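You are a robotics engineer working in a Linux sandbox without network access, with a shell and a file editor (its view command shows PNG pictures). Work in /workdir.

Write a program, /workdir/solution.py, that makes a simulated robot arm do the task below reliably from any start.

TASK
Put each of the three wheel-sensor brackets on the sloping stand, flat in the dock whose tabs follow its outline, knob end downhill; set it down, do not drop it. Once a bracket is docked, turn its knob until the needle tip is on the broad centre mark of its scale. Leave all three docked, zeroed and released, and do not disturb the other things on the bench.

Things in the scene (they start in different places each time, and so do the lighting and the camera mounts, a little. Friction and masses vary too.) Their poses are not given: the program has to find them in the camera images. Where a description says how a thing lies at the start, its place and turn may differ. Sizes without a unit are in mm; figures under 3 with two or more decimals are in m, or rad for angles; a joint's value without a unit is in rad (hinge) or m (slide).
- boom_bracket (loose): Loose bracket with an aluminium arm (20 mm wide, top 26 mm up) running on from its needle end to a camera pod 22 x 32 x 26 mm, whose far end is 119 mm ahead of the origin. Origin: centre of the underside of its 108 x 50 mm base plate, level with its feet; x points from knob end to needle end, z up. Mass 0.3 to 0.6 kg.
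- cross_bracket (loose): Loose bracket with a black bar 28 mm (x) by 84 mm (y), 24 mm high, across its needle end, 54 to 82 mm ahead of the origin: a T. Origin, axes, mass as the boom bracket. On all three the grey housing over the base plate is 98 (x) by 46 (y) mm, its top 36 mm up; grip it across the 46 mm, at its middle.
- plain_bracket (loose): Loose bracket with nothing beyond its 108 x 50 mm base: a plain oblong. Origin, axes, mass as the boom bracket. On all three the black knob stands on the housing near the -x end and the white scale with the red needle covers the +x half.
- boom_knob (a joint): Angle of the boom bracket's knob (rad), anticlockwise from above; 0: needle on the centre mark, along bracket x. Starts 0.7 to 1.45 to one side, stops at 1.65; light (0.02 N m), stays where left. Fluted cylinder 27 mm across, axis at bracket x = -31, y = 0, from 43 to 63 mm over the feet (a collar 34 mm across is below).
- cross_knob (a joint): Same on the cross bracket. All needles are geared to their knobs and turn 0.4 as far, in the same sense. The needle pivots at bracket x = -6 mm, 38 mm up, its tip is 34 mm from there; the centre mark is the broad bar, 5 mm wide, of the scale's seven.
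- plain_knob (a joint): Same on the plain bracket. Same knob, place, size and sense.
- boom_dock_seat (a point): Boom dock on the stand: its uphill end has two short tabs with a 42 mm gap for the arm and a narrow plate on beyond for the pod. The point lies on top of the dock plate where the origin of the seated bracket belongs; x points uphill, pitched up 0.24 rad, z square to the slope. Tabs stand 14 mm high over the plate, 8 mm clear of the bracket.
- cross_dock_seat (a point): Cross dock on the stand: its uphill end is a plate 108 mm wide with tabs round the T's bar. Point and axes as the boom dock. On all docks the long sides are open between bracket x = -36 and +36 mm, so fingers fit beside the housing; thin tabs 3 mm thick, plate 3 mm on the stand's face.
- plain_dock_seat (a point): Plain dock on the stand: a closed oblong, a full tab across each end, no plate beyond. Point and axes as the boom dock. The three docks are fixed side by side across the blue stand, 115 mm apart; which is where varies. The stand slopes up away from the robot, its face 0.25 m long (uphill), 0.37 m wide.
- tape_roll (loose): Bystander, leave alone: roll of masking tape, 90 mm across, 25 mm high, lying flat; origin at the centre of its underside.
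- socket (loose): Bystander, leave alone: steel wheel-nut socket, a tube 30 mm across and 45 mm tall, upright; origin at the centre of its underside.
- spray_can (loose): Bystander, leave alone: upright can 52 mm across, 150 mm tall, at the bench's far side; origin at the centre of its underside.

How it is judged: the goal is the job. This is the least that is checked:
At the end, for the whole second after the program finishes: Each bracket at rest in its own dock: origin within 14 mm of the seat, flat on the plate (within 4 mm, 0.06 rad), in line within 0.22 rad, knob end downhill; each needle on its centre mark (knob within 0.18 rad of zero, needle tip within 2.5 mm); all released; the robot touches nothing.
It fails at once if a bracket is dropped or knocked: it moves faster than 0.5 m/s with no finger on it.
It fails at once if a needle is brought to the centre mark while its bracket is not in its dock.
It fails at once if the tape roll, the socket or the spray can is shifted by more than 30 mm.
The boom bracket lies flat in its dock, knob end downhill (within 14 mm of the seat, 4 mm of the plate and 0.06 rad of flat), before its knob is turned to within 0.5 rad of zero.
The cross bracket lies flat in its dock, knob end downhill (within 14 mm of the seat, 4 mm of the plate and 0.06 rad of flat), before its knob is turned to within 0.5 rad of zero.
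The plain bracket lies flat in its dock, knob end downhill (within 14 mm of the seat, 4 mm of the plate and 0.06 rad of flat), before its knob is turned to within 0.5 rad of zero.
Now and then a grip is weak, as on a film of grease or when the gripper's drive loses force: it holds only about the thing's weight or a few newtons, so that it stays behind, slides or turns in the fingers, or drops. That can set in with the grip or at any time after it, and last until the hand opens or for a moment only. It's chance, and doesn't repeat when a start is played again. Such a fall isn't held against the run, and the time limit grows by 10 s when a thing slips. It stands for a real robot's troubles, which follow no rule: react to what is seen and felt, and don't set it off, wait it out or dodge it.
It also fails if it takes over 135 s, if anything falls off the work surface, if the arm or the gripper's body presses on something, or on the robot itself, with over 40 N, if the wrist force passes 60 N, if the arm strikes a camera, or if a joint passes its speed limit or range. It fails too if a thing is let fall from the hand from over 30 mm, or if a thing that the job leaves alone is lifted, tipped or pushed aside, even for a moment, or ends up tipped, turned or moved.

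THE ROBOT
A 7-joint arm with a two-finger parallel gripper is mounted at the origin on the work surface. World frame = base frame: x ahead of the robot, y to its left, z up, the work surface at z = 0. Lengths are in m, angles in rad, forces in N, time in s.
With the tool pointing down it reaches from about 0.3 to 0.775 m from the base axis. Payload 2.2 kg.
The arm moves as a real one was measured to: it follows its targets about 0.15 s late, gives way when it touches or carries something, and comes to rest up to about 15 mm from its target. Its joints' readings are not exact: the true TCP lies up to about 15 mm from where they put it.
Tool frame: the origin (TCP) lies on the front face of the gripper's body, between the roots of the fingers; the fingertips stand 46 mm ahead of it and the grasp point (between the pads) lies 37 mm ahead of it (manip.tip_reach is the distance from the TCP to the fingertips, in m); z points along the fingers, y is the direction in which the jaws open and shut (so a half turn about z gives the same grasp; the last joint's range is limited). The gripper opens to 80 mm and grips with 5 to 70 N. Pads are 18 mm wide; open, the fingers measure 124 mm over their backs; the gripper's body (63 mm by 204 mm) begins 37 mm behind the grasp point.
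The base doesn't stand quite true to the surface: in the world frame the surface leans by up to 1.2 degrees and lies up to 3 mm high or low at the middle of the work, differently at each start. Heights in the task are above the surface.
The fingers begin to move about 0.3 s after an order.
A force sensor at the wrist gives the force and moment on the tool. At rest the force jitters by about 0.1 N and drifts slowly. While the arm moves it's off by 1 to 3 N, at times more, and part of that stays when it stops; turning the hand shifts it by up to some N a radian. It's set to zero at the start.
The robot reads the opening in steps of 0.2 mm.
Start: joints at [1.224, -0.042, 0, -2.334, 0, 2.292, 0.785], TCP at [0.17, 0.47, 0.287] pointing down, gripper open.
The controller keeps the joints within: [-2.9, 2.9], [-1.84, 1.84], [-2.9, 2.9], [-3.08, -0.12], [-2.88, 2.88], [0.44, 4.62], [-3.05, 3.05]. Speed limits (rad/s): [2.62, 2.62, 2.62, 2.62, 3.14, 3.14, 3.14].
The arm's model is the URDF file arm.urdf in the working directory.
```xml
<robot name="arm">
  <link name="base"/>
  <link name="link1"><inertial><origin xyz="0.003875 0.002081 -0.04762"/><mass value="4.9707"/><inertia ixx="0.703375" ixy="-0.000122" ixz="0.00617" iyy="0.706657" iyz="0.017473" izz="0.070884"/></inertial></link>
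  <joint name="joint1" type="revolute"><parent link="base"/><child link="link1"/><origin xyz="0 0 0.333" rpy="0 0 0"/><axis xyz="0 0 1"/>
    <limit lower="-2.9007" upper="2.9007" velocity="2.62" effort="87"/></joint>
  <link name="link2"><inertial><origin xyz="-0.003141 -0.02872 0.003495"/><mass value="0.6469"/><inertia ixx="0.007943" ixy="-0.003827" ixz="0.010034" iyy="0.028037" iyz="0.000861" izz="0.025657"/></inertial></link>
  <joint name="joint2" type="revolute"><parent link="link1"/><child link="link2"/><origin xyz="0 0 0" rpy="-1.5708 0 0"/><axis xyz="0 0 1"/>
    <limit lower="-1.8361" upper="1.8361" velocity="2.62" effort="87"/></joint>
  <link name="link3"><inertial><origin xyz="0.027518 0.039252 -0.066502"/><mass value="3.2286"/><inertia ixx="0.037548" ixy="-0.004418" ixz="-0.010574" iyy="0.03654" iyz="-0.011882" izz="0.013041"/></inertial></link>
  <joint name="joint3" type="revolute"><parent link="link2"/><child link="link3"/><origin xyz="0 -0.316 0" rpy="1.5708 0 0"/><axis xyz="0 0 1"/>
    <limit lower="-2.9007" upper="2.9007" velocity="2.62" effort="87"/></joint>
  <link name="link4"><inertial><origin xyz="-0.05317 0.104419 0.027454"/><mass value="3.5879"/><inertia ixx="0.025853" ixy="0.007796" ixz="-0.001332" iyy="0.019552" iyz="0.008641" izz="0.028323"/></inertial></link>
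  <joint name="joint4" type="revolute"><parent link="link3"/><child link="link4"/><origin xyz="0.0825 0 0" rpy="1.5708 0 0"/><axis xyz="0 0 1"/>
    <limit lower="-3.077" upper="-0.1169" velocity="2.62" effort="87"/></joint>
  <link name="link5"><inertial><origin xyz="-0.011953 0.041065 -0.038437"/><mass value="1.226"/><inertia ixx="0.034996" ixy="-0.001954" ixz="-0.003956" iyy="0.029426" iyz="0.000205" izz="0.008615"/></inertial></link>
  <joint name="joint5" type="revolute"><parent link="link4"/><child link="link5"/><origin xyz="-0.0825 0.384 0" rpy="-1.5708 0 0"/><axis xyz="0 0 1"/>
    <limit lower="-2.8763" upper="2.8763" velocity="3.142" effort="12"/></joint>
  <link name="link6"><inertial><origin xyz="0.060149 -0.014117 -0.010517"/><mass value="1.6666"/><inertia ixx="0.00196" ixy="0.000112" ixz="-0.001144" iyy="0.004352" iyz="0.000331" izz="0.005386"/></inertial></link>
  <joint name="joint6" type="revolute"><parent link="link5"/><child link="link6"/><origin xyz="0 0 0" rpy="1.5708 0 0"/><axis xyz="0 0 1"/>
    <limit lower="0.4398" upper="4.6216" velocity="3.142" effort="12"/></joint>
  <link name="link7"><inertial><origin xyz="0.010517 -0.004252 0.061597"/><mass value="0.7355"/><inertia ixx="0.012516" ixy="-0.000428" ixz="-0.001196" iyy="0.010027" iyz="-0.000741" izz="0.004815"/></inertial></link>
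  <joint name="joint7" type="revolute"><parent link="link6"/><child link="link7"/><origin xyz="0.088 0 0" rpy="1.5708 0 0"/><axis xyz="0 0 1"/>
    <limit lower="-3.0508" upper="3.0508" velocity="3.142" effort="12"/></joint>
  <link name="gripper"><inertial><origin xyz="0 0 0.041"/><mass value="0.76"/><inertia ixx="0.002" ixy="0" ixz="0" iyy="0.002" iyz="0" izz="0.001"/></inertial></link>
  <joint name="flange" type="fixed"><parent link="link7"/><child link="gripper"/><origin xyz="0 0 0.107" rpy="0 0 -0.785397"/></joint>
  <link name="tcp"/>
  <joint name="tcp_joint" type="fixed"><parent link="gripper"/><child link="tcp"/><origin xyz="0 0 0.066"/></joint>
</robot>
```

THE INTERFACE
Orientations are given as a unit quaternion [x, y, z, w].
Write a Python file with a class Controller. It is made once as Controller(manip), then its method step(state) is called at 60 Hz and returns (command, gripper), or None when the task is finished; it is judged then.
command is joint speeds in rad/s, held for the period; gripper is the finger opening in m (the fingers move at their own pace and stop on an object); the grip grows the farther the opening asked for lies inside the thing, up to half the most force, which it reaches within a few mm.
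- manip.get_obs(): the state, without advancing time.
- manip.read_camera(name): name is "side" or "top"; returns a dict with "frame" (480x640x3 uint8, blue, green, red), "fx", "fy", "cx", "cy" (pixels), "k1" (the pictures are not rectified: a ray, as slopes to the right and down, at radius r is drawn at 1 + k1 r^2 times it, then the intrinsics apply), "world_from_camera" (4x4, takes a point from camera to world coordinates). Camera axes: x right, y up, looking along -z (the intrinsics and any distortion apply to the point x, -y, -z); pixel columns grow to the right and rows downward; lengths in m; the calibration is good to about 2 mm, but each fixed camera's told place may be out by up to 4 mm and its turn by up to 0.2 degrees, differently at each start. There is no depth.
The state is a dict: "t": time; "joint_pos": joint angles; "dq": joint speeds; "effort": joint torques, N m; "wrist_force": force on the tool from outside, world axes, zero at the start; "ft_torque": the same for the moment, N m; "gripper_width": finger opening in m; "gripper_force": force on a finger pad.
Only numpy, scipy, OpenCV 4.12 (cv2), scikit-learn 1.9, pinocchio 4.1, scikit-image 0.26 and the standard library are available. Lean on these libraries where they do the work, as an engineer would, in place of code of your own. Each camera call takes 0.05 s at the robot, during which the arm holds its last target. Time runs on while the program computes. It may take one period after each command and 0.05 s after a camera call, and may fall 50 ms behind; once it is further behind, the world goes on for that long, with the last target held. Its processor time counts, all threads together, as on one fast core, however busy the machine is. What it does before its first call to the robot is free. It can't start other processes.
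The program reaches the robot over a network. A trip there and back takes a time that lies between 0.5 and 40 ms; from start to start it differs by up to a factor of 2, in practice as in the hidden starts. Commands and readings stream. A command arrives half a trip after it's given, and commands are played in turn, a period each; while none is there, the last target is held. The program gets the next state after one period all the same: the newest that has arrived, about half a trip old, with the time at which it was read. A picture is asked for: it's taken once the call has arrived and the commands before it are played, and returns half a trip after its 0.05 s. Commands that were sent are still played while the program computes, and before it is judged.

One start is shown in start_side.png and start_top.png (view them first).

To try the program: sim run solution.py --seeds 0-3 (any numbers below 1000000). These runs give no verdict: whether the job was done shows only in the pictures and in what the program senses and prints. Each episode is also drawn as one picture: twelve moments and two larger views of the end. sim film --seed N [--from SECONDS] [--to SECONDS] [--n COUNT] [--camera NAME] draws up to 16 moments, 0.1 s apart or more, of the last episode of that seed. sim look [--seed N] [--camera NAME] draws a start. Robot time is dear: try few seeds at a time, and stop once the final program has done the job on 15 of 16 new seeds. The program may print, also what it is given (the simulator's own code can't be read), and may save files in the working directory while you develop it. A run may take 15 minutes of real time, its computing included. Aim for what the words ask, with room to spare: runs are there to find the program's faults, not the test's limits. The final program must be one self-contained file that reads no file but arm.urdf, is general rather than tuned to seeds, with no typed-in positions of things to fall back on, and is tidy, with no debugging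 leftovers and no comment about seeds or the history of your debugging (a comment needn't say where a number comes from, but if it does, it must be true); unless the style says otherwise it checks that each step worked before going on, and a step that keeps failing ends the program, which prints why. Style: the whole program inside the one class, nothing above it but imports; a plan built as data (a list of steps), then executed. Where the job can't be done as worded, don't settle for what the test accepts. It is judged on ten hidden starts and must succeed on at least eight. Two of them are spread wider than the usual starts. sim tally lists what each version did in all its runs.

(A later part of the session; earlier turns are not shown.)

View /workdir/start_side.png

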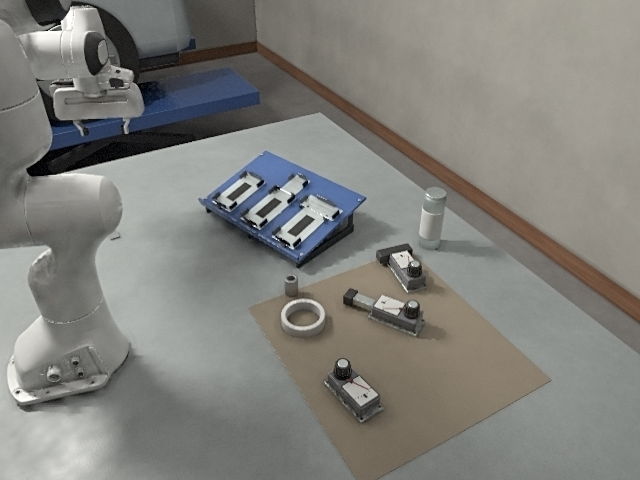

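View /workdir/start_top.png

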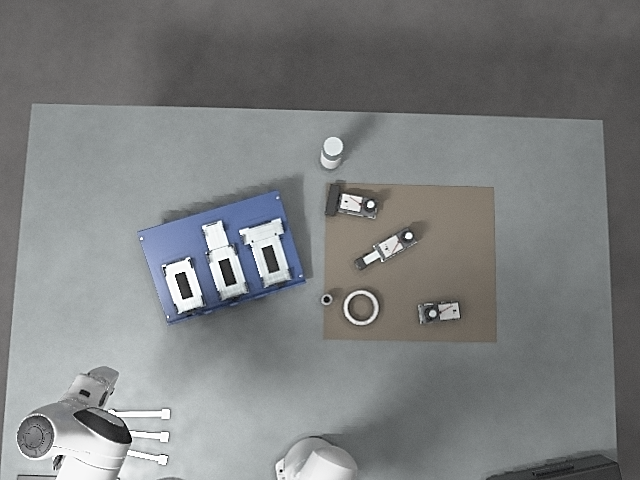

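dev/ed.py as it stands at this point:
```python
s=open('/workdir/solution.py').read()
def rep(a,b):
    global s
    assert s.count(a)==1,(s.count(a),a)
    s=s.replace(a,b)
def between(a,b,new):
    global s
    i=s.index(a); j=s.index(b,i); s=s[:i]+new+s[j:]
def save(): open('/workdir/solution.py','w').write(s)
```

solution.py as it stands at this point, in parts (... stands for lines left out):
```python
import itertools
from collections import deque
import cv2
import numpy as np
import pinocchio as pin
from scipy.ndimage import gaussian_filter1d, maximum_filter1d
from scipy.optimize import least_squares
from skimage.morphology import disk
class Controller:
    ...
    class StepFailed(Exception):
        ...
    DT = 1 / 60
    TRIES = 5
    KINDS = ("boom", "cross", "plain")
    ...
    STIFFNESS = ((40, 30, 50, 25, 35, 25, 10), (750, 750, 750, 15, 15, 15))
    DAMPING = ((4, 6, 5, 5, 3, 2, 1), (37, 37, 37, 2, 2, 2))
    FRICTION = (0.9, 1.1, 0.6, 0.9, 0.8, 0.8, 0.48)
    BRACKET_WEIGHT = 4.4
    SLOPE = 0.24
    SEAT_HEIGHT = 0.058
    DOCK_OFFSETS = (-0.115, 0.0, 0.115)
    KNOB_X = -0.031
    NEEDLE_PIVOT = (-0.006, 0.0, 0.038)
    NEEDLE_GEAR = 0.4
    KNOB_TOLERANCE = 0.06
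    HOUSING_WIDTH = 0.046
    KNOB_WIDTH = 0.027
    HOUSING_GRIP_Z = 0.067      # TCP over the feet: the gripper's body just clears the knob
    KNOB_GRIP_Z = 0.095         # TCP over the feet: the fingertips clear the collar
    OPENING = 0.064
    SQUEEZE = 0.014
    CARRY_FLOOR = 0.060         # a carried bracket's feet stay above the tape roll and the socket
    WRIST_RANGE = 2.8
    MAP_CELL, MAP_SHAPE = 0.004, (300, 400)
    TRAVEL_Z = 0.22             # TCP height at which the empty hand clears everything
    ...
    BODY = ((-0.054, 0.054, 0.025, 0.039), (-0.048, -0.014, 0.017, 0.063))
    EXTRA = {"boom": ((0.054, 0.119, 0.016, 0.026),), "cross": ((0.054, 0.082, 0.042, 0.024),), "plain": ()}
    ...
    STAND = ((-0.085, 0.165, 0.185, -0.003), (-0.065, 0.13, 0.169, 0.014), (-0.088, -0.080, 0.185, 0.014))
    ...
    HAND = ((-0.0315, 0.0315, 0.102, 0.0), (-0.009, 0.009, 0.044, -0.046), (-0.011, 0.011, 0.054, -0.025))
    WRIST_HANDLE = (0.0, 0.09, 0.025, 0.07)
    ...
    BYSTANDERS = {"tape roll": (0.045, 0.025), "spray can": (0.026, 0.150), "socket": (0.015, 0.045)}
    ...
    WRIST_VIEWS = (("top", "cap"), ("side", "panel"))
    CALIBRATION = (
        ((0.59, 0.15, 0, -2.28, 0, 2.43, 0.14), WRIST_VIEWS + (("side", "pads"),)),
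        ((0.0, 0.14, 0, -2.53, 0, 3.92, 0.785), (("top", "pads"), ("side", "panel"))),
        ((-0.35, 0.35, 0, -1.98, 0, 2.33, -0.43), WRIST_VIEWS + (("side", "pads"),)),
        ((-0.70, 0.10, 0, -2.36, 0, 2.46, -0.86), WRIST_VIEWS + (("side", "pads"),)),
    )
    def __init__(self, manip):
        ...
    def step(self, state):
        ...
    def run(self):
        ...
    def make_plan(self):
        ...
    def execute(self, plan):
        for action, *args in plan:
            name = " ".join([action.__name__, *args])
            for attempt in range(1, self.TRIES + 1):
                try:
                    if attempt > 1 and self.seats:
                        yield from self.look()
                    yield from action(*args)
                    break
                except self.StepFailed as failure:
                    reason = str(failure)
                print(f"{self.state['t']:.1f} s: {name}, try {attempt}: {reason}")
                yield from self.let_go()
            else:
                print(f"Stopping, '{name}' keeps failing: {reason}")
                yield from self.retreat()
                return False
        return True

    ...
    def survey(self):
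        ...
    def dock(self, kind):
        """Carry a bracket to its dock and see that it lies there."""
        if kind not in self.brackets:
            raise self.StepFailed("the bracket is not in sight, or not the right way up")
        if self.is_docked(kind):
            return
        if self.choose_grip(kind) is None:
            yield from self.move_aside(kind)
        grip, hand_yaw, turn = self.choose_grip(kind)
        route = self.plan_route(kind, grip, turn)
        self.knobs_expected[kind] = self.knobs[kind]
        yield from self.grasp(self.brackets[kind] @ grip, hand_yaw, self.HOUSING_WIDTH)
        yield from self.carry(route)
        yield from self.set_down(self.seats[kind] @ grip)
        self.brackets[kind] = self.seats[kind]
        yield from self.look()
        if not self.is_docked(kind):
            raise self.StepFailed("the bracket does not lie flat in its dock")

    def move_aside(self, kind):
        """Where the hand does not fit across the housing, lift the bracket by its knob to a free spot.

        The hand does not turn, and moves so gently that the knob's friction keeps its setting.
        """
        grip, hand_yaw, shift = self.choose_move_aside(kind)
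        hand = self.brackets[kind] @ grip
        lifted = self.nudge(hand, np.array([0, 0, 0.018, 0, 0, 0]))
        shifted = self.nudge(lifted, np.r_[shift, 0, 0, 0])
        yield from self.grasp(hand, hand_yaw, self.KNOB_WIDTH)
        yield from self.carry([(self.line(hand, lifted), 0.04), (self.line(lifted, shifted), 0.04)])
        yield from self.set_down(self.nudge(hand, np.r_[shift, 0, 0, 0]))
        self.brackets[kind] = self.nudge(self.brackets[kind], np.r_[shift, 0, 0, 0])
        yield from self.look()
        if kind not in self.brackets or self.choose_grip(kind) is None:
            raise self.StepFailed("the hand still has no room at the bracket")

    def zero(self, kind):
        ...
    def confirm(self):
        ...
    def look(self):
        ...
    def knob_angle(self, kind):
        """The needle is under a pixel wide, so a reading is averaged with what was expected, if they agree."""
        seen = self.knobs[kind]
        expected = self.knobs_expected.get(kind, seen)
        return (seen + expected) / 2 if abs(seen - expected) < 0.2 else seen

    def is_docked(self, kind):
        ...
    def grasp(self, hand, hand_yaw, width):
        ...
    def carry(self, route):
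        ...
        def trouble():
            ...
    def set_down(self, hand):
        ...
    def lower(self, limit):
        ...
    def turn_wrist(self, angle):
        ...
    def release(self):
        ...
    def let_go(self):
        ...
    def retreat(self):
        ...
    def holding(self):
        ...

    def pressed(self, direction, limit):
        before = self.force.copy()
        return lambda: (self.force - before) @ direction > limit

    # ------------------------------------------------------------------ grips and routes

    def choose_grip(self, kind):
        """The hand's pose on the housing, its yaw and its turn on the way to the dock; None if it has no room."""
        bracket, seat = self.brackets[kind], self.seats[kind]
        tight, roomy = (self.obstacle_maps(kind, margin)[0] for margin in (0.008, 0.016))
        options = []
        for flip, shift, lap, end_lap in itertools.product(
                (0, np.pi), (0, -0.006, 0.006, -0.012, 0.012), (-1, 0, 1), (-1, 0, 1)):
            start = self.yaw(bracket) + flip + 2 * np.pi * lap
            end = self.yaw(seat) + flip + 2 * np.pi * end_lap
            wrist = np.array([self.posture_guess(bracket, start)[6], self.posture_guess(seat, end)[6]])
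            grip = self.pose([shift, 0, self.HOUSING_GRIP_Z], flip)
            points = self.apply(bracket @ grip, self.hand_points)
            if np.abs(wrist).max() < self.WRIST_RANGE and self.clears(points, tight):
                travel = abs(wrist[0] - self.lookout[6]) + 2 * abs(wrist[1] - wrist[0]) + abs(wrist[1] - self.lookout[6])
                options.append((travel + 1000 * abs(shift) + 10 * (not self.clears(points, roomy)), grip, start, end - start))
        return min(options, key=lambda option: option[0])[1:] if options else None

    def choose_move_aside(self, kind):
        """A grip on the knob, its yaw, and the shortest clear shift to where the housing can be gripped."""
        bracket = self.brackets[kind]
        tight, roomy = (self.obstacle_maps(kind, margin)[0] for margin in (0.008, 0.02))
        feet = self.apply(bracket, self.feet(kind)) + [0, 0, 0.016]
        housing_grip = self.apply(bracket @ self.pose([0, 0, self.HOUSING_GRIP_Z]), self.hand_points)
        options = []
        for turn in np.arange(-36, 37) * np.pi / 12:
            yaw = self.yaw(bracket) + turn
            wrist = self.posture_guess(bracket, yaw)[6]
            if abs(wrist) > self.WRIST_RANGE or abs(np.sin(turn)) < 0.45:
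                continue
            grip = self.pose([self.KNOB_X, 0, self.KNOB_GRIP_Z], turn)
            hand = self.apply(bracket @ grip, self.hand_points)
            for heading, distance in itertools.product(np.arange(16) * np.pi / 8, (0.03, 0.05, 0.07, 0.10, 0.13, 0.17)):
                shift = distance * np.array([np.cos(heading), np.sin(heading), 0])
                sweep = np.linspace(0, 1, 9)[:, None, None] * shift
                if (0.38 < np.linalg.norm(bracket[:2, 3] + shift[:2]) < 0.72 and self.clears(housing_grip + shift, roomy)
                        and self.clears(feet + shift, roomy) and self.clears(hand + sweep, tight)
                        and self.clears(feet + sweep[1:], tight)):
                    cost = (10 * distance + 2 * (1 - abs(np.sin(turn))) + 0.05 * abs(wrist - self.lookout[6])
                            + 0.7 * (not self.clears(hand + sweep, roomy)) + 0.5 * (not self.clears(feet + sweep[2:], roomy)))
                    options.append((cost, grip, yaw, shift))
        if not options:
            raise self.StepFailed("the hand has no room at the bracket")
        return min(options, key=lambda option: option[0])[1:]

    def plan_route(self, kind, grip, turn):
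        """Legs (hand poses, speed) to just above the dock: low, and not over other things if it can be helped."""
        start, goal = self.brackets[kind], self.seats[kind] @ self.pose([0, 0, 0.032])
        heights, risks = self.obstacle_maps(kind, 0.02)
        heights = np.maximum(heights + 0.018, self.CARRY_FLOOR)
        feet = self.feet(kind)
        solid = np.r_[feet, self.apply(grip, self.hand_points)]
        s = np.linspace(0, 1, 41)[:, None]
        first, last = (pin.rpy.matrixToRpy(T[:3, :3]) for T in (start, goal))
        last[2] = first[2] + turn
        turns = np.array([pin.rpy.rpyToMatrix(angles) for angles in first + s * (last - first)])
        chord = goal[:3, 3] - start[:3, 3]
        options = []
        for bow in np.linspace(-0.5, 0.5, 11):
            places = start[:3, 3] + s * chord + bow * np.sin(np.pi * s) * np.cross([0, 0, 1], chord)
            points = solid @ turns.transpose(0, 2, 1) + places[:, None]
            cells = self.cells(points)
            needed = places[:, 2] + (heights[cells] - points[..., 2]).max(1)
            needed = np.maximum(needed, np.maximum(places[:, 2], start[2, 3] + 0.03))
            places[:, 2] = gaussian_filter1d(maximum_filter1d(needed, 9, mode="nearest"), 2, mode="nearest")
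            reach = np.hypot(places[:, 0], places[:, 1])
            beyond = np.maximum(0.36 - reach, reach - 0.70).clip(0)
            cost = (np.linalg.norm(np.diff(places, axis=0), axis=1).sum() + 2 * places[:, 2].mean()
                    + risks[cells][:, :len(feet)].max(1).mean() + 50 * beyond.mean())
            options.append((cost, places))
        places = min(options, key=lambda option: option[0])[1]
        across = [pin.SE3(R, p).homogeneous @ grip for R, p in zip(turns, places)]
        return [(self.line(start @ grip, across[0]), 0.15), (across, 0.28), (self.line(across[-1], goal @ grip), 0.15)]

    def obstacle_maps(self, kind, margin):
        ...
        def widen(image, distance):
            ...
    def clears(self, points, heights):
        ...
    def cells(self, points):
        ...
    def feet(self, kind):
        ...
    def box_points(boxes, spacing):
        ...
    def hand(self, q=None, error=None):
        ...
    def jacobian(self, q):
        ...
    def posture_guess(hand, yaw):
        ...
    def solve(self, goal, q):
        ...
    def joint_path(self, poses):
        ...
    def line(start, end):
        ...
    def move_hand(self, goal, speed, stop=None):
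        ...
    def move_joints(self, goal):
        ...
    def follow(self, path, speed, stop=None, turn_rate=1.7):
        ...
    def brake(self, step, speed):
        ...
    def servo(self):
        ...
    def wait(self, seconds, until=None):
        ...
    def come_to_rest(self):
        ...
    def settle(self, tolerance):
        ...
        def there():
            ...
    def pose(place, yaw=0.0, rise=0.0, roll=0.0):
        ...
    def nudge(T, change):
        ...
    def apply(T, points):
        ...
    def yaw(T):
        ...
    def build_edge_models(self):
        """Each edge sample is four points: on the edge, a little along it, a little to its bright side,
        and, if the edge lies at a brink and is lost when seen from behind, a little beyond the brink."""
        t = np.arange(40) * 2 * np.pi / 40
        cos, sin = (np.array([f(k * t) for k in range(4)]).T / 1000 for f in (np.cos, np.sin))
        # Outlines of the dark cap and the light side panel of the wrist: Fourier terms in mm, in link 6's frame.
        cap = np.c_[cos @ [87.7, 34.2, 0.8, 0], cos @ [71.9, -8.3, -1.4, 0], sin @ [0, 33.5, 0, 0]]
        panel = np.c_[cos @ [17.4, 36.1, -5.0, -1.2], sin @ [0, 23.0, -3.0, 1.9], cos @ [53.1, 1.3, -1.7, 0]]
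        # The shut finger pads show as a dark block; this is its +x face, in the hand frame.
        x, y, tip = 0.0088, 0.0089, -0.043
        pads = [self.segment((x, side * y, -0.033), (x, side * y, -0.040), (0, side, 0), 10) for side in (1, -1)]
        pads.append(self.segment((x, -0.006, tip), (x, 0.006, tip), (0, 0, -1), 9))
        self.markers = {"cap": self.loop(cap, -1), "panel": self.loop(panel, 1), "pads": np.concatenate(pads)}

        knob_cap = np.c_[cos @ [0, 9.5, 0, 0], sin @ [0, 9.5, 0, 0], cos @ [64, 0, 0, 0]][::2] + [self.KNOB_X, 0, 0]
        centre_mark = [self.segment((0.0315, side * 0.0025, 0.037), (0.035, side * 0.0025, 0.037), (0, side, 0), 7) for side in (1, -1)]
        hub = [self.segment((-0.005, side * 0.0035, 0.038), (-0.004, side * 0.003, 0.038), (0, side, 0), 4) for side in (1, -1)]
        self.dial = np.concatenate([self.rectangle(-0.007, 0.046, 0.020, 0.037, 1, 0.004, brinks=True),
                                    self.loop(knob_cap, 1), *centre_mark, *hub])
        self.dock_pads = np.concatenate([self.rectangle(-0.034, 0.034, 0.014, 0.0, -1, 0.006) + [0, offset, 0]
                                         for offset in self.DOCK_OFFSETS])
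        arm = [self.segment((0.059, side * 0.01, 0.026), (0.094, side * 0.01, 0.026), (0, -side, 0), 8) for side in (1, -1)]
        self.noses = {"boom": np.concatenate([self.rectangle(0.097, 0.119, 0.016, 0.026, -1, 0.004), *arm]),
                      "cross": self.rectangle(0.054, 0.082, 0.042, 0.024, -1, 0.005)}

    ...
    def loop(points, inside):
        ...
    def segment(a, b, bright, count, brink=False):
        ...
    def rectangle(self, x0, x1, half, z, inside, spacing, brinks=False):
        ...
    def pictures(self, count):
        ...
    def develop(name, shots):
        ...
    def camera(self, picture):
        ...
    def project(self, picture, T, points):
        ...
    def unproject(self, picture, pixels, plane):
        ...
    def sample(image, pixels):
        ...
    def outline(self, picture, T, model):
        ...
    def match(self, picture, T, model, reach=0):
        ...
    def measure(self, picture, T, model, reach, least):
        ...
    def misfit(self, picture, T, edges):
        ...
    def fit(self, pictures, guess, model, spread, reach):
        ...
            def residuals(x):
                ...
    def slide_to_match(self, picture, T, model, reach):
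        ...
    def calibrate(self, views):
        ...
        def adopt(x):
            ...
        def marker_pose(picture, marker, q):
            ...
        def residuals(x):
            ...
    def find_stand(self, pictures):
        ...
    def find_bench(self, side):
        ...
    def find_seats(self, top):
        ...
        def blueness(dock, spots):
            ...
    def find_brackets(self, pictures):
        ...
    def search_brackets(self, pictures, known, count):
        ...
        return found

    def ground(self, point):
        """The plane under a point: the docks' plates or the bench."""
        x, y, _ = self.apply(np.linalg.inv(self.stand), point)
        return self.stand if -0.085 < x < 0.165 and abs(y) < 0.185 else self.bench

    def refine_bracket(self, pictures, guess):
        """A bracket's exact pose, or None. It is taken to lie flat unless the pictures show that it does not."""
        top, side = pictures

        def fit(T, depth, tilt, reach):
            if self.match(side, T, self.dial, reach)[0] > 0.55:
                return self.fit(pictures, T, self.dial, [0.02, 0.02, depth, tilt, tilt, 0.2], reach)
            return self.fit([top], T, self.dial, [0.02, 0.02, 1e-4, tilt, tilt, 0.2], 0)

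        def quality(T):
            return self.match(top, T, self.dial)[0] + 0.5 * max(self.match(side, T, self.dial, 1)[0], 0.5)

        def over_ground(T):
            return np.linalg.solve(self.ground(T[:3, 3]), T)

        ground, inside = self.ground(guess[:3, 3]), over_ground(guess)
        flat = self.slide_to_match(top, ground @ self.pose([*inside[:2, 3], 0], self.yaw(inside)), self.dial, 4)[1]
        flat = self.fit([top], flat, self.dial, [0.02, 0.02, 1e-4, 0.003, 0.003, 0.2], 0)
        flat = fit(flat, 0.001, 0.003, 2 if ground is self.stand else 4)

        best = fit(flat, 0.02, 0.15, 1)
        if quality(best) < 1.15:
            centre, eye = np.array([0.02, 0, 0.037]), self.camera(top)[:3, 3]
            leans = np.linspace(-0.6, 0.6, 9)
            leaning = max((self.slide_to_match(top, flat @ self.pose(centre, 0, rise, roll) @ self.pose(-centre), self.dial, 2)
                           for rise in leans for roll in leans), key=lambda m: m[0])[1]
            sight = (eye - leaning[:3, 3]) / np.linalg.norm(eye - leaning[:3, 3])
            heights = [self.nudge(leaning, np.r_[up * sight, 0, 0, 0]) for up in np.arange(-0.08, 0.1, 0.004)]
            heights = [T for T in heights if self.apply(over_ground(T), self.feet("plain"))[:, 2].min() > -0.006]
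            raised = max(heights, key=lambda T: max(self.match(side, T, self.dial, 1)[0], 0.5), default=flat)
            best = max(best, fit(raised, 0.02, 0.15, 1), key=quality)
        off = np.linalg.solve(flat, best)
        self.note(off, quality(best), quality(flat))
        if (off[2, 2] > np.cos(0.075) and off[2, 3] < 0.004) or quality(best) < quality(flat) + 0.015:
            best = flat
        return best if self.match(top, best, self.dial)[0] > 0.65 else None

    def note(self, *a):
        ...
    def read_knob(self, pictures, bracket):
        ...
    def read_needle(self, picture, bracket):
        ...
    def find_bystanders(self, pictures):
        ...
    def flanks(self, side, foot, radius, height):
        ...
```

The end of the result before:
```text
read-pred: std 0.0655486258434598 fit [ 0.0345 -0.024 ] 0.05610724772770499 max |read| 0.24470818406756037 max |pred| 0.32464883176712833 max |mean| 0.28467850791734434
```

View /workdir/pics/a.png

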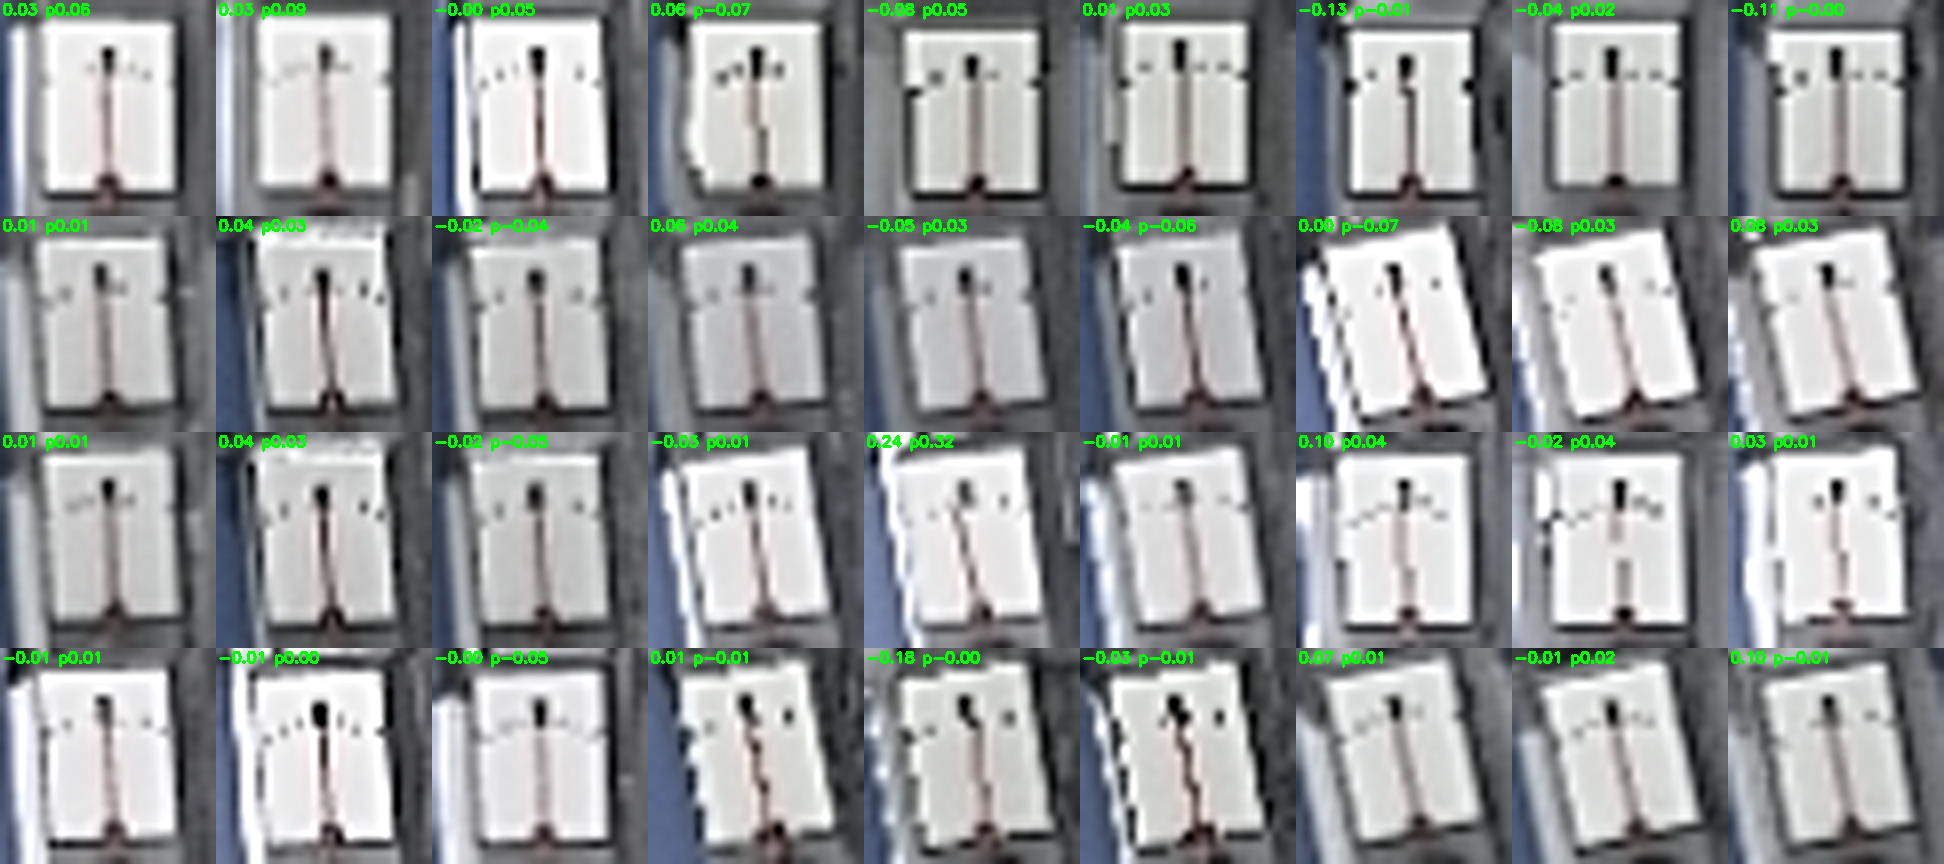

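```bash
cd /workdir/dev; python - <<'E'
from ed import *
rep("self.rectangle(-0.007, 0.046, 0.020","self.rectangle(-0.0075, 0.0455, 0.020")
rep("if abs(seen - expected) < 0.2 else","if abs(seen - expected) < 0.26 else")
between("    def choose_grip","    def plan_route",'''    def choose_grip(self, kind):
        """The hand's pose on the housing, its yaw and its turn on the way to the dock; None if it has no room.

        Gripping off the middle or higher up makes room; so does a hand that leans less than the bracket,
        which the closing fingers then stand straight.
        """
        bracket, seat = self.brackets[kind], self.seats[kind]
        tight, roomy = (self.obstacle_maps(kind, margin)[0] for margin in (0.008, 0.016))
        lean = pin.rpy.matrixToRpy(self.ground(bracket[:3, 3])[:3, :3].T @ bracket[:3, :3])[0]
        options = []
        for flip, shift, rise, righting in itertools.product(
                (0, np.pi), (0, -0.006, 0.006, -0.012, 0.012), (0, 0.003), (0, 0.5, 1)):
            grip = self.pose([shift, 0, self.HOUSING_GRIP_Z + rise], flip)
            hand = bracket @ self.pose([0, 0, 0.03], roll=-righting * lean) @ self.pose([0, 0, -0.03]) @ grip
            points = self.apply(hand, self.hand_points)
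            if not self.clears(points, tight):
                continue
            cost = 1000 * abs(shift) + 3000 * rise + 10 * righting + 10 * (not self.clears(points, roomy))
            for start, end in itertools.product(*(self.yaw(T) + flip + 2 * np.pi * np.arange(-1, 2) for T in (bracket, seat))):
                first, last = self.posture_guess(bracket, start)[6], self.posture_guess(seat, end)[6]
                if max(abs(first), abs(last)) < self.WRIST_RANGE:
                    travel = abs(first - self.lookout[6]) + 2 * abs(last - first) + abs(last - self.lookout[6])
                    options.append((cost + travel, hand, grip, start, end - start))
        return min(options, key=lambda option: option[0])[1:] if options else None

    def choose_move_aside(self, kind):
        """A grip on the knob, its yaw, and the nearest place, with a clear way to it, where the housing can be gripped."""
        bracket, feet = self.brackets[kind], self.feet(kind) + [0, 0, 0.016]
        tight, roomy = (self.obstacle_maps(kind, margin)[0] for margin in (0.008, 0.02))
        options = []
        for heading, distance in itertools.product(np.arange(16) * np.pi / 8, (0.03, 0.05, 0.07, 0.10, 0.13, 0.17)):
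            place = self.laid_flat(self.nudge(bracket, distance * np.array([np.cos(heading), np.sin(heading), 0, 0, 0, 0])))
            if not (0.38 < np.linalg.norm(place[:2, 3]) < 0.72 and self.clears(self.apply(place, feet), roomy)
                    and self.clears(self.apply(place, self.hand_points + [0, 0, self.HOUSING_GRIP_Z]), roomy)):
                continue
            way = self.line(*self.level(bracket, place))
            swept = np.array([self.apply(T, feet) for T in way[1:]])
            if not self.clears(swept, tight):
                continue
            cost = 10 * distance + 0.5 * (not self.clears(swept[1:], roomy))
            for turn in np.arange(-36, 37) * np.pi / 12:
                wrist = self.posture_guess(bracket, self.yaw(bracket) + turn)[6]
                if abs(wrist) < self.WRIST_RANGE and abs(np.sin(turn)) > 0.45:
                    grip = self.pose([self.KNOB_X, 0, self.KNOB_GRIP_Z], turn)
                    swept_hand = np.array([self.apply(T @ grip, self.hand_points) for T in [bracket, *way[::2], place]])
                    if self.clears(swept_hand, tight):
                        options.append((cost + 2 * (1 - abs(np.sin(turn))) + 0.05 * abs(wrist - self.lookout[6])
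                                        + 0.7 * (not self.clears(swept_hand, roomy)), grip, self.yaw(bracket) + turn, place))
        if not options:
            raise self.StepFailed("the hand has no room at the bracket")
        return min(options, key=lambda option: option[0])[1:]

    def level(self, start, end, lift=0.0):
        """Two poses raised to the height of the higher one, plus a lift."""
        height = max(start[2, 3], end[2, 3]) + lift
        return [self.nudge(T, np.array([0, 0, height - T[2, 3], 0, 0, 0])) for T in (start, end)]

''')
between("        grip, hand_yaw, shift = self.choose_move_aside","        yield from self.look()",'''        grip, hand_yaw, place = self.choose_move_aside(kind)
        start, end = self.brackets[kind] @ grip, place @ grip
        stops = [start, *self.level(start, end, 0.018), end @ self.pose([0, 0, 0.018])]
        yield from self.grasp(start, hand_yaw, self.KNOB_WIDTH)
        yield from self.carry([(self.line(a, b), 0.04) for a, b in itertools.pairwise(stops)])
        yield from self.set_down(end)
        self.brackets[kind] = place
''')
rep("        grip, hand_yaw, turn = self.choose_grip(kind)\n        route = self.plan_route(kind, grip, turn)\n","        hand, grip, hand_yaw, turn = self.choose_grip(kind)\n        route = self.plan_route(kind, hand, grip, turn)\n")
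rep("self.grasp(self.brackets[kind] @ grip, hand_yaw, self.HOUSING_WIDTH)","self.grasp(hand, hand_yaw, self.HOUSING_WIDTH)")
rep("def plan_route(self, kind, grip, turn)","def plan_route(self, kind, hand, grip, turn)")
rep("start, goal = self.brackets[kind], self.seats[kind] @","start, goal = hand @ np.linalg.inv(grip), self.seats[kind] @")
rep("self.line(start @ grip, across[0])","self.line(hand, across[0])")
rep('''        ground, inside = self.ground(guess[:3, 3]), over_ground(guess)
        flat = self.slide_to_match(top, ground @ self.pose([*inside[:2, 3], 0], self.yaw(inside)), self.dial, 4)[1]
''','''        flat = self.slide_to_match(top, self.laid_flat(guess), self.dial, 4)[1]
''')
rep("2 if ground is self.stand else 4)","3)")
rep('''        def over_ground(T):
            return np.linalg.solve(self.ground(T[:3, 3]), T)

''','')
rep('''self.apply(over_ground(T), self.feet("plain"))''','''self.apply(np.linalg.solve(self.ground(T[:3, 3]), T), feet)''')
rep('''            leans = np.linspace(-0.6, 0.6, 9)
''','''            leans, feet = np.linspace(-0.6, 0.6, 9), self.feet("plain")
''')
rep("    def refine_bracket",'''    def laid_flat(self, T):
        ground = self.ground(T[:3, 3])
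        inside = np.linalg.solve(ground, T)
        return ground @ self.pose([*inside[:2, 3], 0], self.yaw(inside))

    def refine_bracket''')
save()
E
cat > mis_tail.py <<'E'
    def dock(s,kind):
        if not hasattr(s,'done'): s.done=set(); s.rng=np.random.default_rng(int(s.stand[0,3]*1e5))
        if kind not in s.done and s.choose_grip(kind) is not None:
            s.done.add(kind); real=s.seats[kind]; r=s.rng; mode=r.integers(3)
            off=[s.pose([0,r.choice([-1,1])*r.uniform(.012,.022),.014]),s.pose([r.uniform(.012,.03),0,.014]),s.pose([r.uniform(0,.04),r.uniform(-.03,.03),.014],r.uniform(-.7,.7))][mode]
            s.P('MISPLACE',kind,off[:2,3].round(3),round(s.yaw(off),2)); s.seats[kind]=real@off
            hand,grip,y,turn=s.choose_grip(kind); route=s.plan_route(kind,hand,grip,turn); goal=s.seats[kind]; s.seats[kind]=real
            yield from s.grasp(hand,y,s.HOUSING_WIDTH); yield from s.carry(route); yield from s.set_down(goal@grip)
            s.brackets[kind]=real; yield from s.look(); s.P('docked?',s.is_docked(kind)); s.save()
        yield from super().dock(kind)
    def make_plan(s): return super().make_plan()[:3]
E
cd ..; python dev/t7.py 0; OMP_NUM_THREADS=1 python dev/t6.py | head -4; cat solution.py dev/dbg_tail.py dev/mis_tail.py > dev/mis.py; sim run dev/mis.py --seeds 200-203 | cut -c1-230
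```

```text
read-pred: std 0.05818723044480146 fit [ 0.0182 -0.0259] 0.05530025667361564 max |read| 0.2501794288793388 max |pred| 0.30674200298784227 max |mean| 0.27846071593359056
bench 39 mean [0.0047] std [0.0413] max [0.1355] nan [7]
dock 37 mean [-0.0196 -0.0063  0.0072 -0.0265] std [0.0395 0.0713 0.0086 0.8155] max [0.0845 0.164  0.0201 1.8895] nan [ 0 25  0  0]
end 37 mean [0.0249 0.0236] std [0.147  0.0814] max [0.8012 0.1377] nan [ 0 27]
free 366 mean [ 0.0215 -0.0001  0.0012] std [0.0125 0.0004 0.0088] max [0.0796 0.0038 0.0466] nan [0 0 0]
seed 200: ran (79.8 s, 2.7 s of it while the program computed)
  peaks (forces smoothed over 0.04 s; joint_speed as a share of its limit): {'wrist_N': 10.79, 'joint_speed': 0.56}
  printed:
    7.1 TAG 1799216908070255543 je [-3.5  8.4  1.9 -4.6 17.8 -5.7  0.8]
    7.1 stand [0.52  0.199 0.058] [-0.004 -0.249  0.064] bench [ 2.2e-03 -2.2e-03  1.0e+00  6.0e-04] can [ 0.821 -0.072  0.001]
    7.1 MISPLACE cross [0.    0.021] 0.0
    11.3   grasped [-0.2 -0.5  0.7] [-0.001  0.001 -0.001] 0.0459 34.8
    16.2   lowered True [ 0.2 -0.8  0. ] [-0.003 -0.006  0.011] 0.0459
    19.0     free fit [ 0.3  -0.   -0.01] 5.4 1.4 1.14
    19.0 cross IN [-1.3 19.7  8.7] [ 0.29 -0.   -0.04] k-0.98 | plain [ 0.637 -0.142  0.001] [-0.    0.    1.17] k0.77 | boom [ 0.512 -0.481  0.002] [-0.   -0.   -0.67] k1.09
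    19.0 docked? False
    23.0   grasped [0.2 1.  0.6] [ 0.001 -0.    -0.   ] 0.0472 34.2
    26.3   lowered True [-0.4  0.1  4.1] [-0.003 -0.003 -0.001] 0.0472
    29.2 cross IN [-2.3  3.1 -1.1] [ 0.   -0.    0.01] k-0.94
    29.2 MISPLACE plain [ 0.014 -0.011] 0.62
    34.0   grasped [ 0.1 -0.5  0.6] [-0.001 -0.    -0.001] 0.0461 34.6
    39.3   lowered True [-1.   0.5 -6.4] [-0.002 -0.003  0.004] 0.0459
    42.0     free fit [-0.03 -0.1  -0.02] -1.1 1.22 1.17
    42.0 cross IN [-2.3  3.  -1.2] [-0.   -0.    0.01] k-0.94 | plain IN [ 12.6 -11.2  -0.7] [-0.03 -0.1   0.63] k0.91
    42.0 docked? False
    46.0   grasped [ 0.4 -0.2  0.5] [ 0.    -0.001  0.001] 0.0459 34.9
    49.7   lowered True [ 0.9  0.2 -7. ] [-0.002 -0.004 -0.002] 0.0459
    52.4 plain IN [ 2.2 -0.3 -1. ] [ 0. -0.  0.] k0.81
    52.4 MISPLACE boom [ 0.014 -0.024] -0.69
    57.6   grasped [0.3 0.2 0.7] [ 0.    -0.001 -0.   ] 0.0459 34.9
    64.2   lowered True [-0.5  2.3 -7.3] [ 0.006 -0.006  0.006] 0.0459
    67.0     free fit [ 0.01 -0.15 -0.  ] -1.5 1.16 1.16
    67.0 cross IN [-3.4  4.1 -0.9] [-0.01 -0.   -0.05] k-0.97 | boom IN [ 11.2 -21.7  -0. ] [-0.01 -0.01 -0.7 ] k1.11
    67.0 docked? False
    71.2   grasped [-0.   0.8  0.5] [ 0.001 -0.     0.001] 0.0459 34.8
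    75.0   lowered True [ 1.7  0.2 -2.8] [-0.003 -0.008  0.002] 0.0459
    77.8 cross IN [-3.3  4.6 -0.9] [-0.   -0.   -0.05] k-0.99 | boom IN [ 4.8 -1.9 -0.5] [-0. -0. -0.] k1.17
    Done: all three brackets are docked and zeroed.
seed 201: ran (88.9 s, 3.08 s of it while the program computed)
  peaks (forces smoothed over 0.04 s; joint_speed as a share of its limit): {'wrist_N': 13.57, 'joint_speed': 0.56}
  printed:
    7.1 TAG 1799216908039289712 je [-2.   5.7  1.1 -7.2 17.1 -4.5  0.5]
    7.1 stand [0.416 0.354 0.058] [ 0.007 -0.244  0.207] bench [-9.e-04  9.e-03  1.e+00 -3.e-03] can [ 0.755 -0.054 -0.004]
    7.1 MISPLACE cross [0.015 0.   ] 0.0
    12.5   grasped [0.1 0.2 0.8] [ 0.    -0.001  0.   ] 0.0459 34.9
    18.9   lowered True [ 0.2 -1.2 -9.2] [-0.004  0.005  0.001] 0.0459
    22.4     free fit [ 0.03 -0.08 -0.03] 1.6 1.33 1.28
    22.4 boom [ 0.564 -0.3   -0.006] [ 0.01  0.01 -0.81] k1.04 | plain [ 0.558 -0.439 -0.008] [ 0.01  0.01 -0.97] k0.93 | cross IN [16.1  2.5  2.7] [ 0.04 -0.08 -0.01] k-0.88
    22.4 docked? False
    26.4   grasped [0.3 0.2 0.4] [ 0. -0. -0.] 0.0459 34.9
    29.5   lowered True [-0.1 -0.1  0.6] [-0.003 -0.005  0.001] 0.0459
    32.3 cross IN [-0.9 -1.5 -0.9] [0. 0. 0.] k-0.86
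    32.3 MISPLACE boom [ 0.023 -0.021] 0.47
    37.2   grasped [0.3 0.5 0.6] [ 0.001 -0.001 -0.004] 0.0459 34.9
    42.7   lowered True [ 1.2 -0.5 -4.1] [-0.007 -0.009 -0.   ] 0.0459
    45.4     free fit [-0.19 -0.01  0.05] 2.6 1.29 1.28
    45.4 plain [ 0.558 -0.439 -0.008] [ 0.01  0.01 -0.97] k0.94 | boom IN [11.1 -9.   1.2] [ 0.   -0.    0.53] k0.91
    45.4 docked? False
    49.4   grasped [ 0.2 -4.3  0.7] [-0.003 -0.001 -0.006] 0.049 33.5
    52.9   lowered True [-0.3 -0.2  1.2] [ 0.001 -0.01  -0.003] 0.0488
    55.5 boom IN [-1.9 -4.3 -0.7] [0.01 0.   0.03] k1.02
    55.5 MISPLACE plain [0.    0.019] 0.0
    60.6   grasped [0.3 0.4 0.6] [ 0.001 -0.001 -0.004] 0.0459 34.9
    67.2   lowered True [ 0.1  0.  -1. ] [-0.001 -0.004  0.001] 0.0459
    69.8     free fit [ 0.34 -0.01 -0.01] 6.1 1.38 1.03
    69.8 plain IN [ 1.1 17.7  7.4] [ 0.34 -0.01  0.  ] k0.96 | cross IN [-0.9 -1.5 -1. ] [0. 0. 0.] k-0.86 | boom IN [-1.8 -4.6 -0.6] [-0.    0.    0.03] k1.03
    69.8 docked? False
    73.8 s: dock plain, try 1: the fingers closed to 50 mm
    75.1   lowered True [22.3  2.3 64.2] [ 0.    -0.011  0.   ] 0.0504
    77.7     free fit [ 0.33 -0.02 -0.03] 5.9 1.37 1.07
    77.7 plain IN [-0.6 16.1  7.2] [ 0.34 -0.01  0.  ] k0.95
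    81.5   grasped [0.2 1.2 0.7] [ 0.003 -0.001  0.001] 0.0499 33.0
    84.5   lowered True [-0.3 -0.   6.1] [-0.005 -0.003 -0.   ] 0.0499
    87.1 plain IN [-2.   6.9 -0.3] [-0.    0.   -0.01] k0.94
    Done: all three brackets are docked and zeroed.
seed 202: ran (86.19 s, 4.28 s of it while the program computed)
  peaks (forces smoothed over 0.04 s; joint_speed as a share of its limit): {'wrist_N': 16.39, 'joint_speed': 0.56}
  printed:
    7.1 TAG 1799216907893607273 je [-1.7  5.9  0.6 -7.4 16.1 -4.5  1.4]
    7.1 stand [0.498 0.278 0.058] [ 0.007 -0.239  0.24 ] bench [-0.003   0.0042  1.     -0.0016] can [ 0.788 -0.039 -0.003]
    7.1 MISPLACE cross [0.014 0.009] -0.26
    11.7   grasped [ 0.1 -0.3  0.7] [-0.001 -0.     0.002] 0.0459 34.8
    16.4   lowered True [  1.8   0.9 -11.6] [ 0.005 -0.011  0.002] 0.0459
    19.2     free fit [ 0.01 -0.08 -0.  ] -0.8 1.28 1.27
    19.2 plain [ 0.582 -0.168 -0.003] [-0.    0.   -2.22] k0.72 | boom [ 0.437 -0.279 -0.003] [-0.   0.  -2.4] k1.07 | cross IN [15.5  9.9  1.9] [ 0.   -0.   -0.25] k-1.41
    19.2 docked? False
    23.3   grasped [0.9 0.4 0.4] [-0.  0. -0.] 0.0459 35.0
    26.8   lowered True [ 1.9  0.3 -0.9] [ 0.002 -0.004 -0.002] 0.0459
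    29.6 plain [ 0.582 -0.168 -0.003] [-0.    0.   -2.22] k0.71 | boom [ 0.437 -0.279 -0.003] [-0.   0.  -2.4] k1.08 | cross IN [ 1.6  0.  -1. ] [-0.    0.   -0.01] k-1.43
    29.6 MISPLACE plain [0.028 0.018] -0.09
    34.2   grasped [-0.1  0.4  0.6] [ 0.001 -0.     0.   ] 0.0459 34.9
    40.1   lowered True [-0.6  0.7 -3.2] [-0.002 -0.004 -0.001] 0.0459
    42.6     free fit [ 0.02 -0.07 -0.02] -0.9 1.22 1.18
    42.6 boom [ 0.437 -0.279 -0.003] [-0.   0.  -2.4] k1.07 | cross IN [ 1.7  0.2 -1.1] [-0.    0.   -0.01] k-1.43 | plain IN [ 9.1 20.   0.1] [-0.01 -0.   -0.03] k0.63
    42.6 docked? False
    46.6   grasped [ 0.5 -0.2  0.8] [ 0.001 -0.001 -0.001] 0.0459 34.8
    47.1 s: dock plain, try 1: the bracket slipped out
    50.1     free fit [-0.02 -0.06 -0.01] -0.7 1.22 1.18
    50.1 cross IN [ 1.7  0.2 -1.1] [ 0.    0.   -0.01] k-1.42 | plain IN [10.1 26.9  0.2] [ 0.02 -0.    0.04] k0.63
    53.9   grasped [ 0.5 -0.1  0.8] [ 0.001 -0.001 -0.001] 0.0459 34.8
    57.5   lowered True [ 3.1 -0.1 -4.4] [ 0.001 -0.008  0.001] 0.0459
    60.1 boom [ 0.437 -0.279 -0.003] [-0.   0.  -2.4] k1.08 | cross IN [ 1.7  0.2 -1.1] [ 0.    0.   -0.01] k-1.43 | plain IN [ 6.1 -1.  -0.7] [-0.    0.   -0.02] k0.68
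    60.1 MISPLACE boom [0.011 0.014] -0.43
    64.8   grasped [-0.2  0.3  0.5] [0. 0. 0.] 0.0459 34.8
    71.1   lowered True [ 0.5  1.4 -4.5] [ 0.001 -0.007  0.001] 0.0459
    73.7     free fit [ 0.02  0.1  -0.  ] -5.8 0.66 0.66
    73.7     free fit [0.01 0.09 0.01] 1.0 0.75 0.69
    73.7 cross IN [ 1.8  0.4 -1. ] [-0.    0.   -0.02] k-1.45 | plain IN [ 6.1 -0.8 -0.7] [ 0.    0.   -0.01] k0.68
    73.7 docked? False
    73.7 s: dock boom, try 1: the bracket is not in sight, or not the right way up
    75.9     free fit [-0.   -0.12 -0.  ] -1.1 0.68 0.69
    75.9 cross IN [ 1.8  0.5 -1. ] [ 0.    0.   -0.02] k-1.45
    75.9 s: dock boom, try 2: the bracket is not in sight, or not the right way up
    78.0     free fit [-0.6   0.29  0.09] 25.5 0.74 0.69
    78.0 
    78.0 s: dock boom, try 3: the bracket is not in sight, or not the right way up
    80.4     free fit [0.   0.07 0.02] 0.8 0.74 0.68
    80.4 cross IN [ 1.9  0.5 -1. ] [ 0.    0.   -0.02] k-1.45
    80.4 s: dock boom, try 4: the bracket is not in sight, or not the right way up
    82.6     free fit [-0.   -0.12 -0.  ] -1.2 0.68 0.69
    82.6 cross IN [ 1.8  0.5 -1. ] [ 0.    0.   -0.02] k-1.45
    82.6 s: dock boom, try 5: the bracket is not in sight, or not the right way up
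    Stopping, 'dock boom' keeps failing: the bracket is not in sight, or not the right way up
seed 203: ran (95.7 s, 3.37 s of it while the program computed)
  peaks (forces smoothed over 0.04 s; joint_speed as a share of its limit): {'wrist_N': 22.28, 'joint_speed': 0.56}
  printed:
    7.1 TAG 1799216907880034428 je [-3.3  6.1  2.4 -7.4 12.9 -2.7  0.4]
    7.1 stand [0.572 0.319 0.056] [-0.009 -0.241  0.084] bench [ 2.5e-03 -6.3e-03  1.0e+00  1.0e-04] can [0.761 0.012 0.001]
    7.1 MISPLACE cross [ 0.001 -0.012] 0.52
    11.9   grasped [-0.2  0.8  0.7] [-0.001  0.001 -0.   ] 0.0459 34.8
    17.1   lowered True [ 0.6 -0.3 -4.9] [-0.002 -0.001  0.009] 0.0459
    19.9     free fit [ 0.14  0.06 -0.05] 3.3 1.37 1.34
    19.9 boom [ 0.605 -0.324  0.003] [ 0.   -0.01 -1.65] k1.35 | plain [ 0.434 -0.301  0.003] [ 0.   -0.01 -1.72] k0.68 | cross IN [ -3.4 -12.1   6.2] [0.16 0.06 0.55] k-0.76
    19.9 docked? False
    24.1   grasped [ 0.6 -0.3  0.5] [ 0.001 -0.    -0.   ] 0.0461 34.7
    28.0   lowered True [-0.4  0.1 -0.9] [-0.003 -0.001 -0.002] 0.0461
    30.8 cross IN [-2.7  1.6 -1.2] [-0.    0.   -0.01] k-0.76
    30.8 MISPLACE plain [0.01  0.023] 0.26
    35.8   grasped [0.3 0.6 0.5] [ 0.001 -0.     0.003] 0.0459 35.0
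    41.7   lowered True [-0.3  0.1 -1.5] [-0.003 -0.     0.005] 0.0459
    44.3     free fit [ 0.28 -0.1  -0.12] 0.3 1.17 1.09
    44.3 cross IN [-2.7  1.8 -1. ] [-0.    0.   -0.01] k-0.76 | plain IN [ 4.6 24.4  2.2] [ 0.29 -0.08  0.26] k0.69
    44.3 docked? False
    48.3 s: dock plain, try 1: the fingers closed to 54 mm
    49.6   lowered True [25.9 -4.8 55.9] [-0.004 -0.006  0.003] 0.054
    52.2     free fit [ 0.16 -0.06 -0.06] 2.4 1.25 1.27
    52.2 cross IN [-2.6  1.8 -1. ] [ 0.    0.   -0.01] k-0.76 | plain IN [-5.4  7.2  2. ] [ 0.01 -0.    0.31] k0.77
    56.1   grasped [0.3 2.5 1.1] [ 0.004 -0.002 -0.   ] 0.049 33.3
    59.4   lowered True [ 0.1 -0.4  0.7] [-0.004 -0.001  0.003] 0.0488
    62.0 plain IN [-0.2  2.9 -0.9] [-0.02  0.   -0.06] k0.69
    62.0 MISPLACE boom [ 0.    -0.022] 0.0
    66.9   grasped [0.1 0.5 0.7] [ 0.001 -0.001 -0.002] 0.0459 34.9
    73.7   lowered True [-0.1  0.3 -2.1] [-0.003 -0.003 -0.   ] 0.0459
    76.4     free fit [-0.31 -0.    0.13] 0.2 1.2 1.0
    76.4 plain IN [ 0.1  3.5 -0.3] [-0.    0.   -0.07] k0.68 | boom IN [ -0.7 -15.5   0.4] [-0.31  0.02 -0.01] k1.24
    76.4 docked? False
    81.6 s: dock boom, try 1: the fingers closed to 51 mm
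    82.7   lowered True [19.6 -0.6 61.2] [-0.    -0.    -0.002] 0.0513
    85.3     free fit [-0.27  0.03  0.  ] 0.2 1.2 0.92
    85.3 cross IN [-2.6  1.8 -0.9] [-0.    0.   -0.02] k-0.76 | plain IN [ 0.1  3.6 -0.5] [-0.    0.   -0.07] k0.68 | boom IN [ -1.3 -10.6   0.4] [-0.27  0.03 -0.  ] k1.32
    89.9 s: dock boom, try 2: the fingers closed to 51 mm
    91.1   lowered True [18.4 -3.1 56.9] [-0.004 -0.001 -0.002] 0.0506
    93.7 cross IN [-2.6  1.8 -1. ] [ 0.    0.   -0.01] k-0.76 | boom IN [-2.7 -7.5 -0.6] [0.   0.   0.01] k1.40
    Done: all three brackets are docked and zeroed.
seed 200 drawn, picture: /workdir/pics/film_88_200.png
seed 201 drawn, picture: /workdir/pics/film_88_201.png
seed 202 drawn, picture: /workdir/pics/film_88_202.png
seed 203 drawn, picture: /workdir/pics/film_88_203.png
4 run
```

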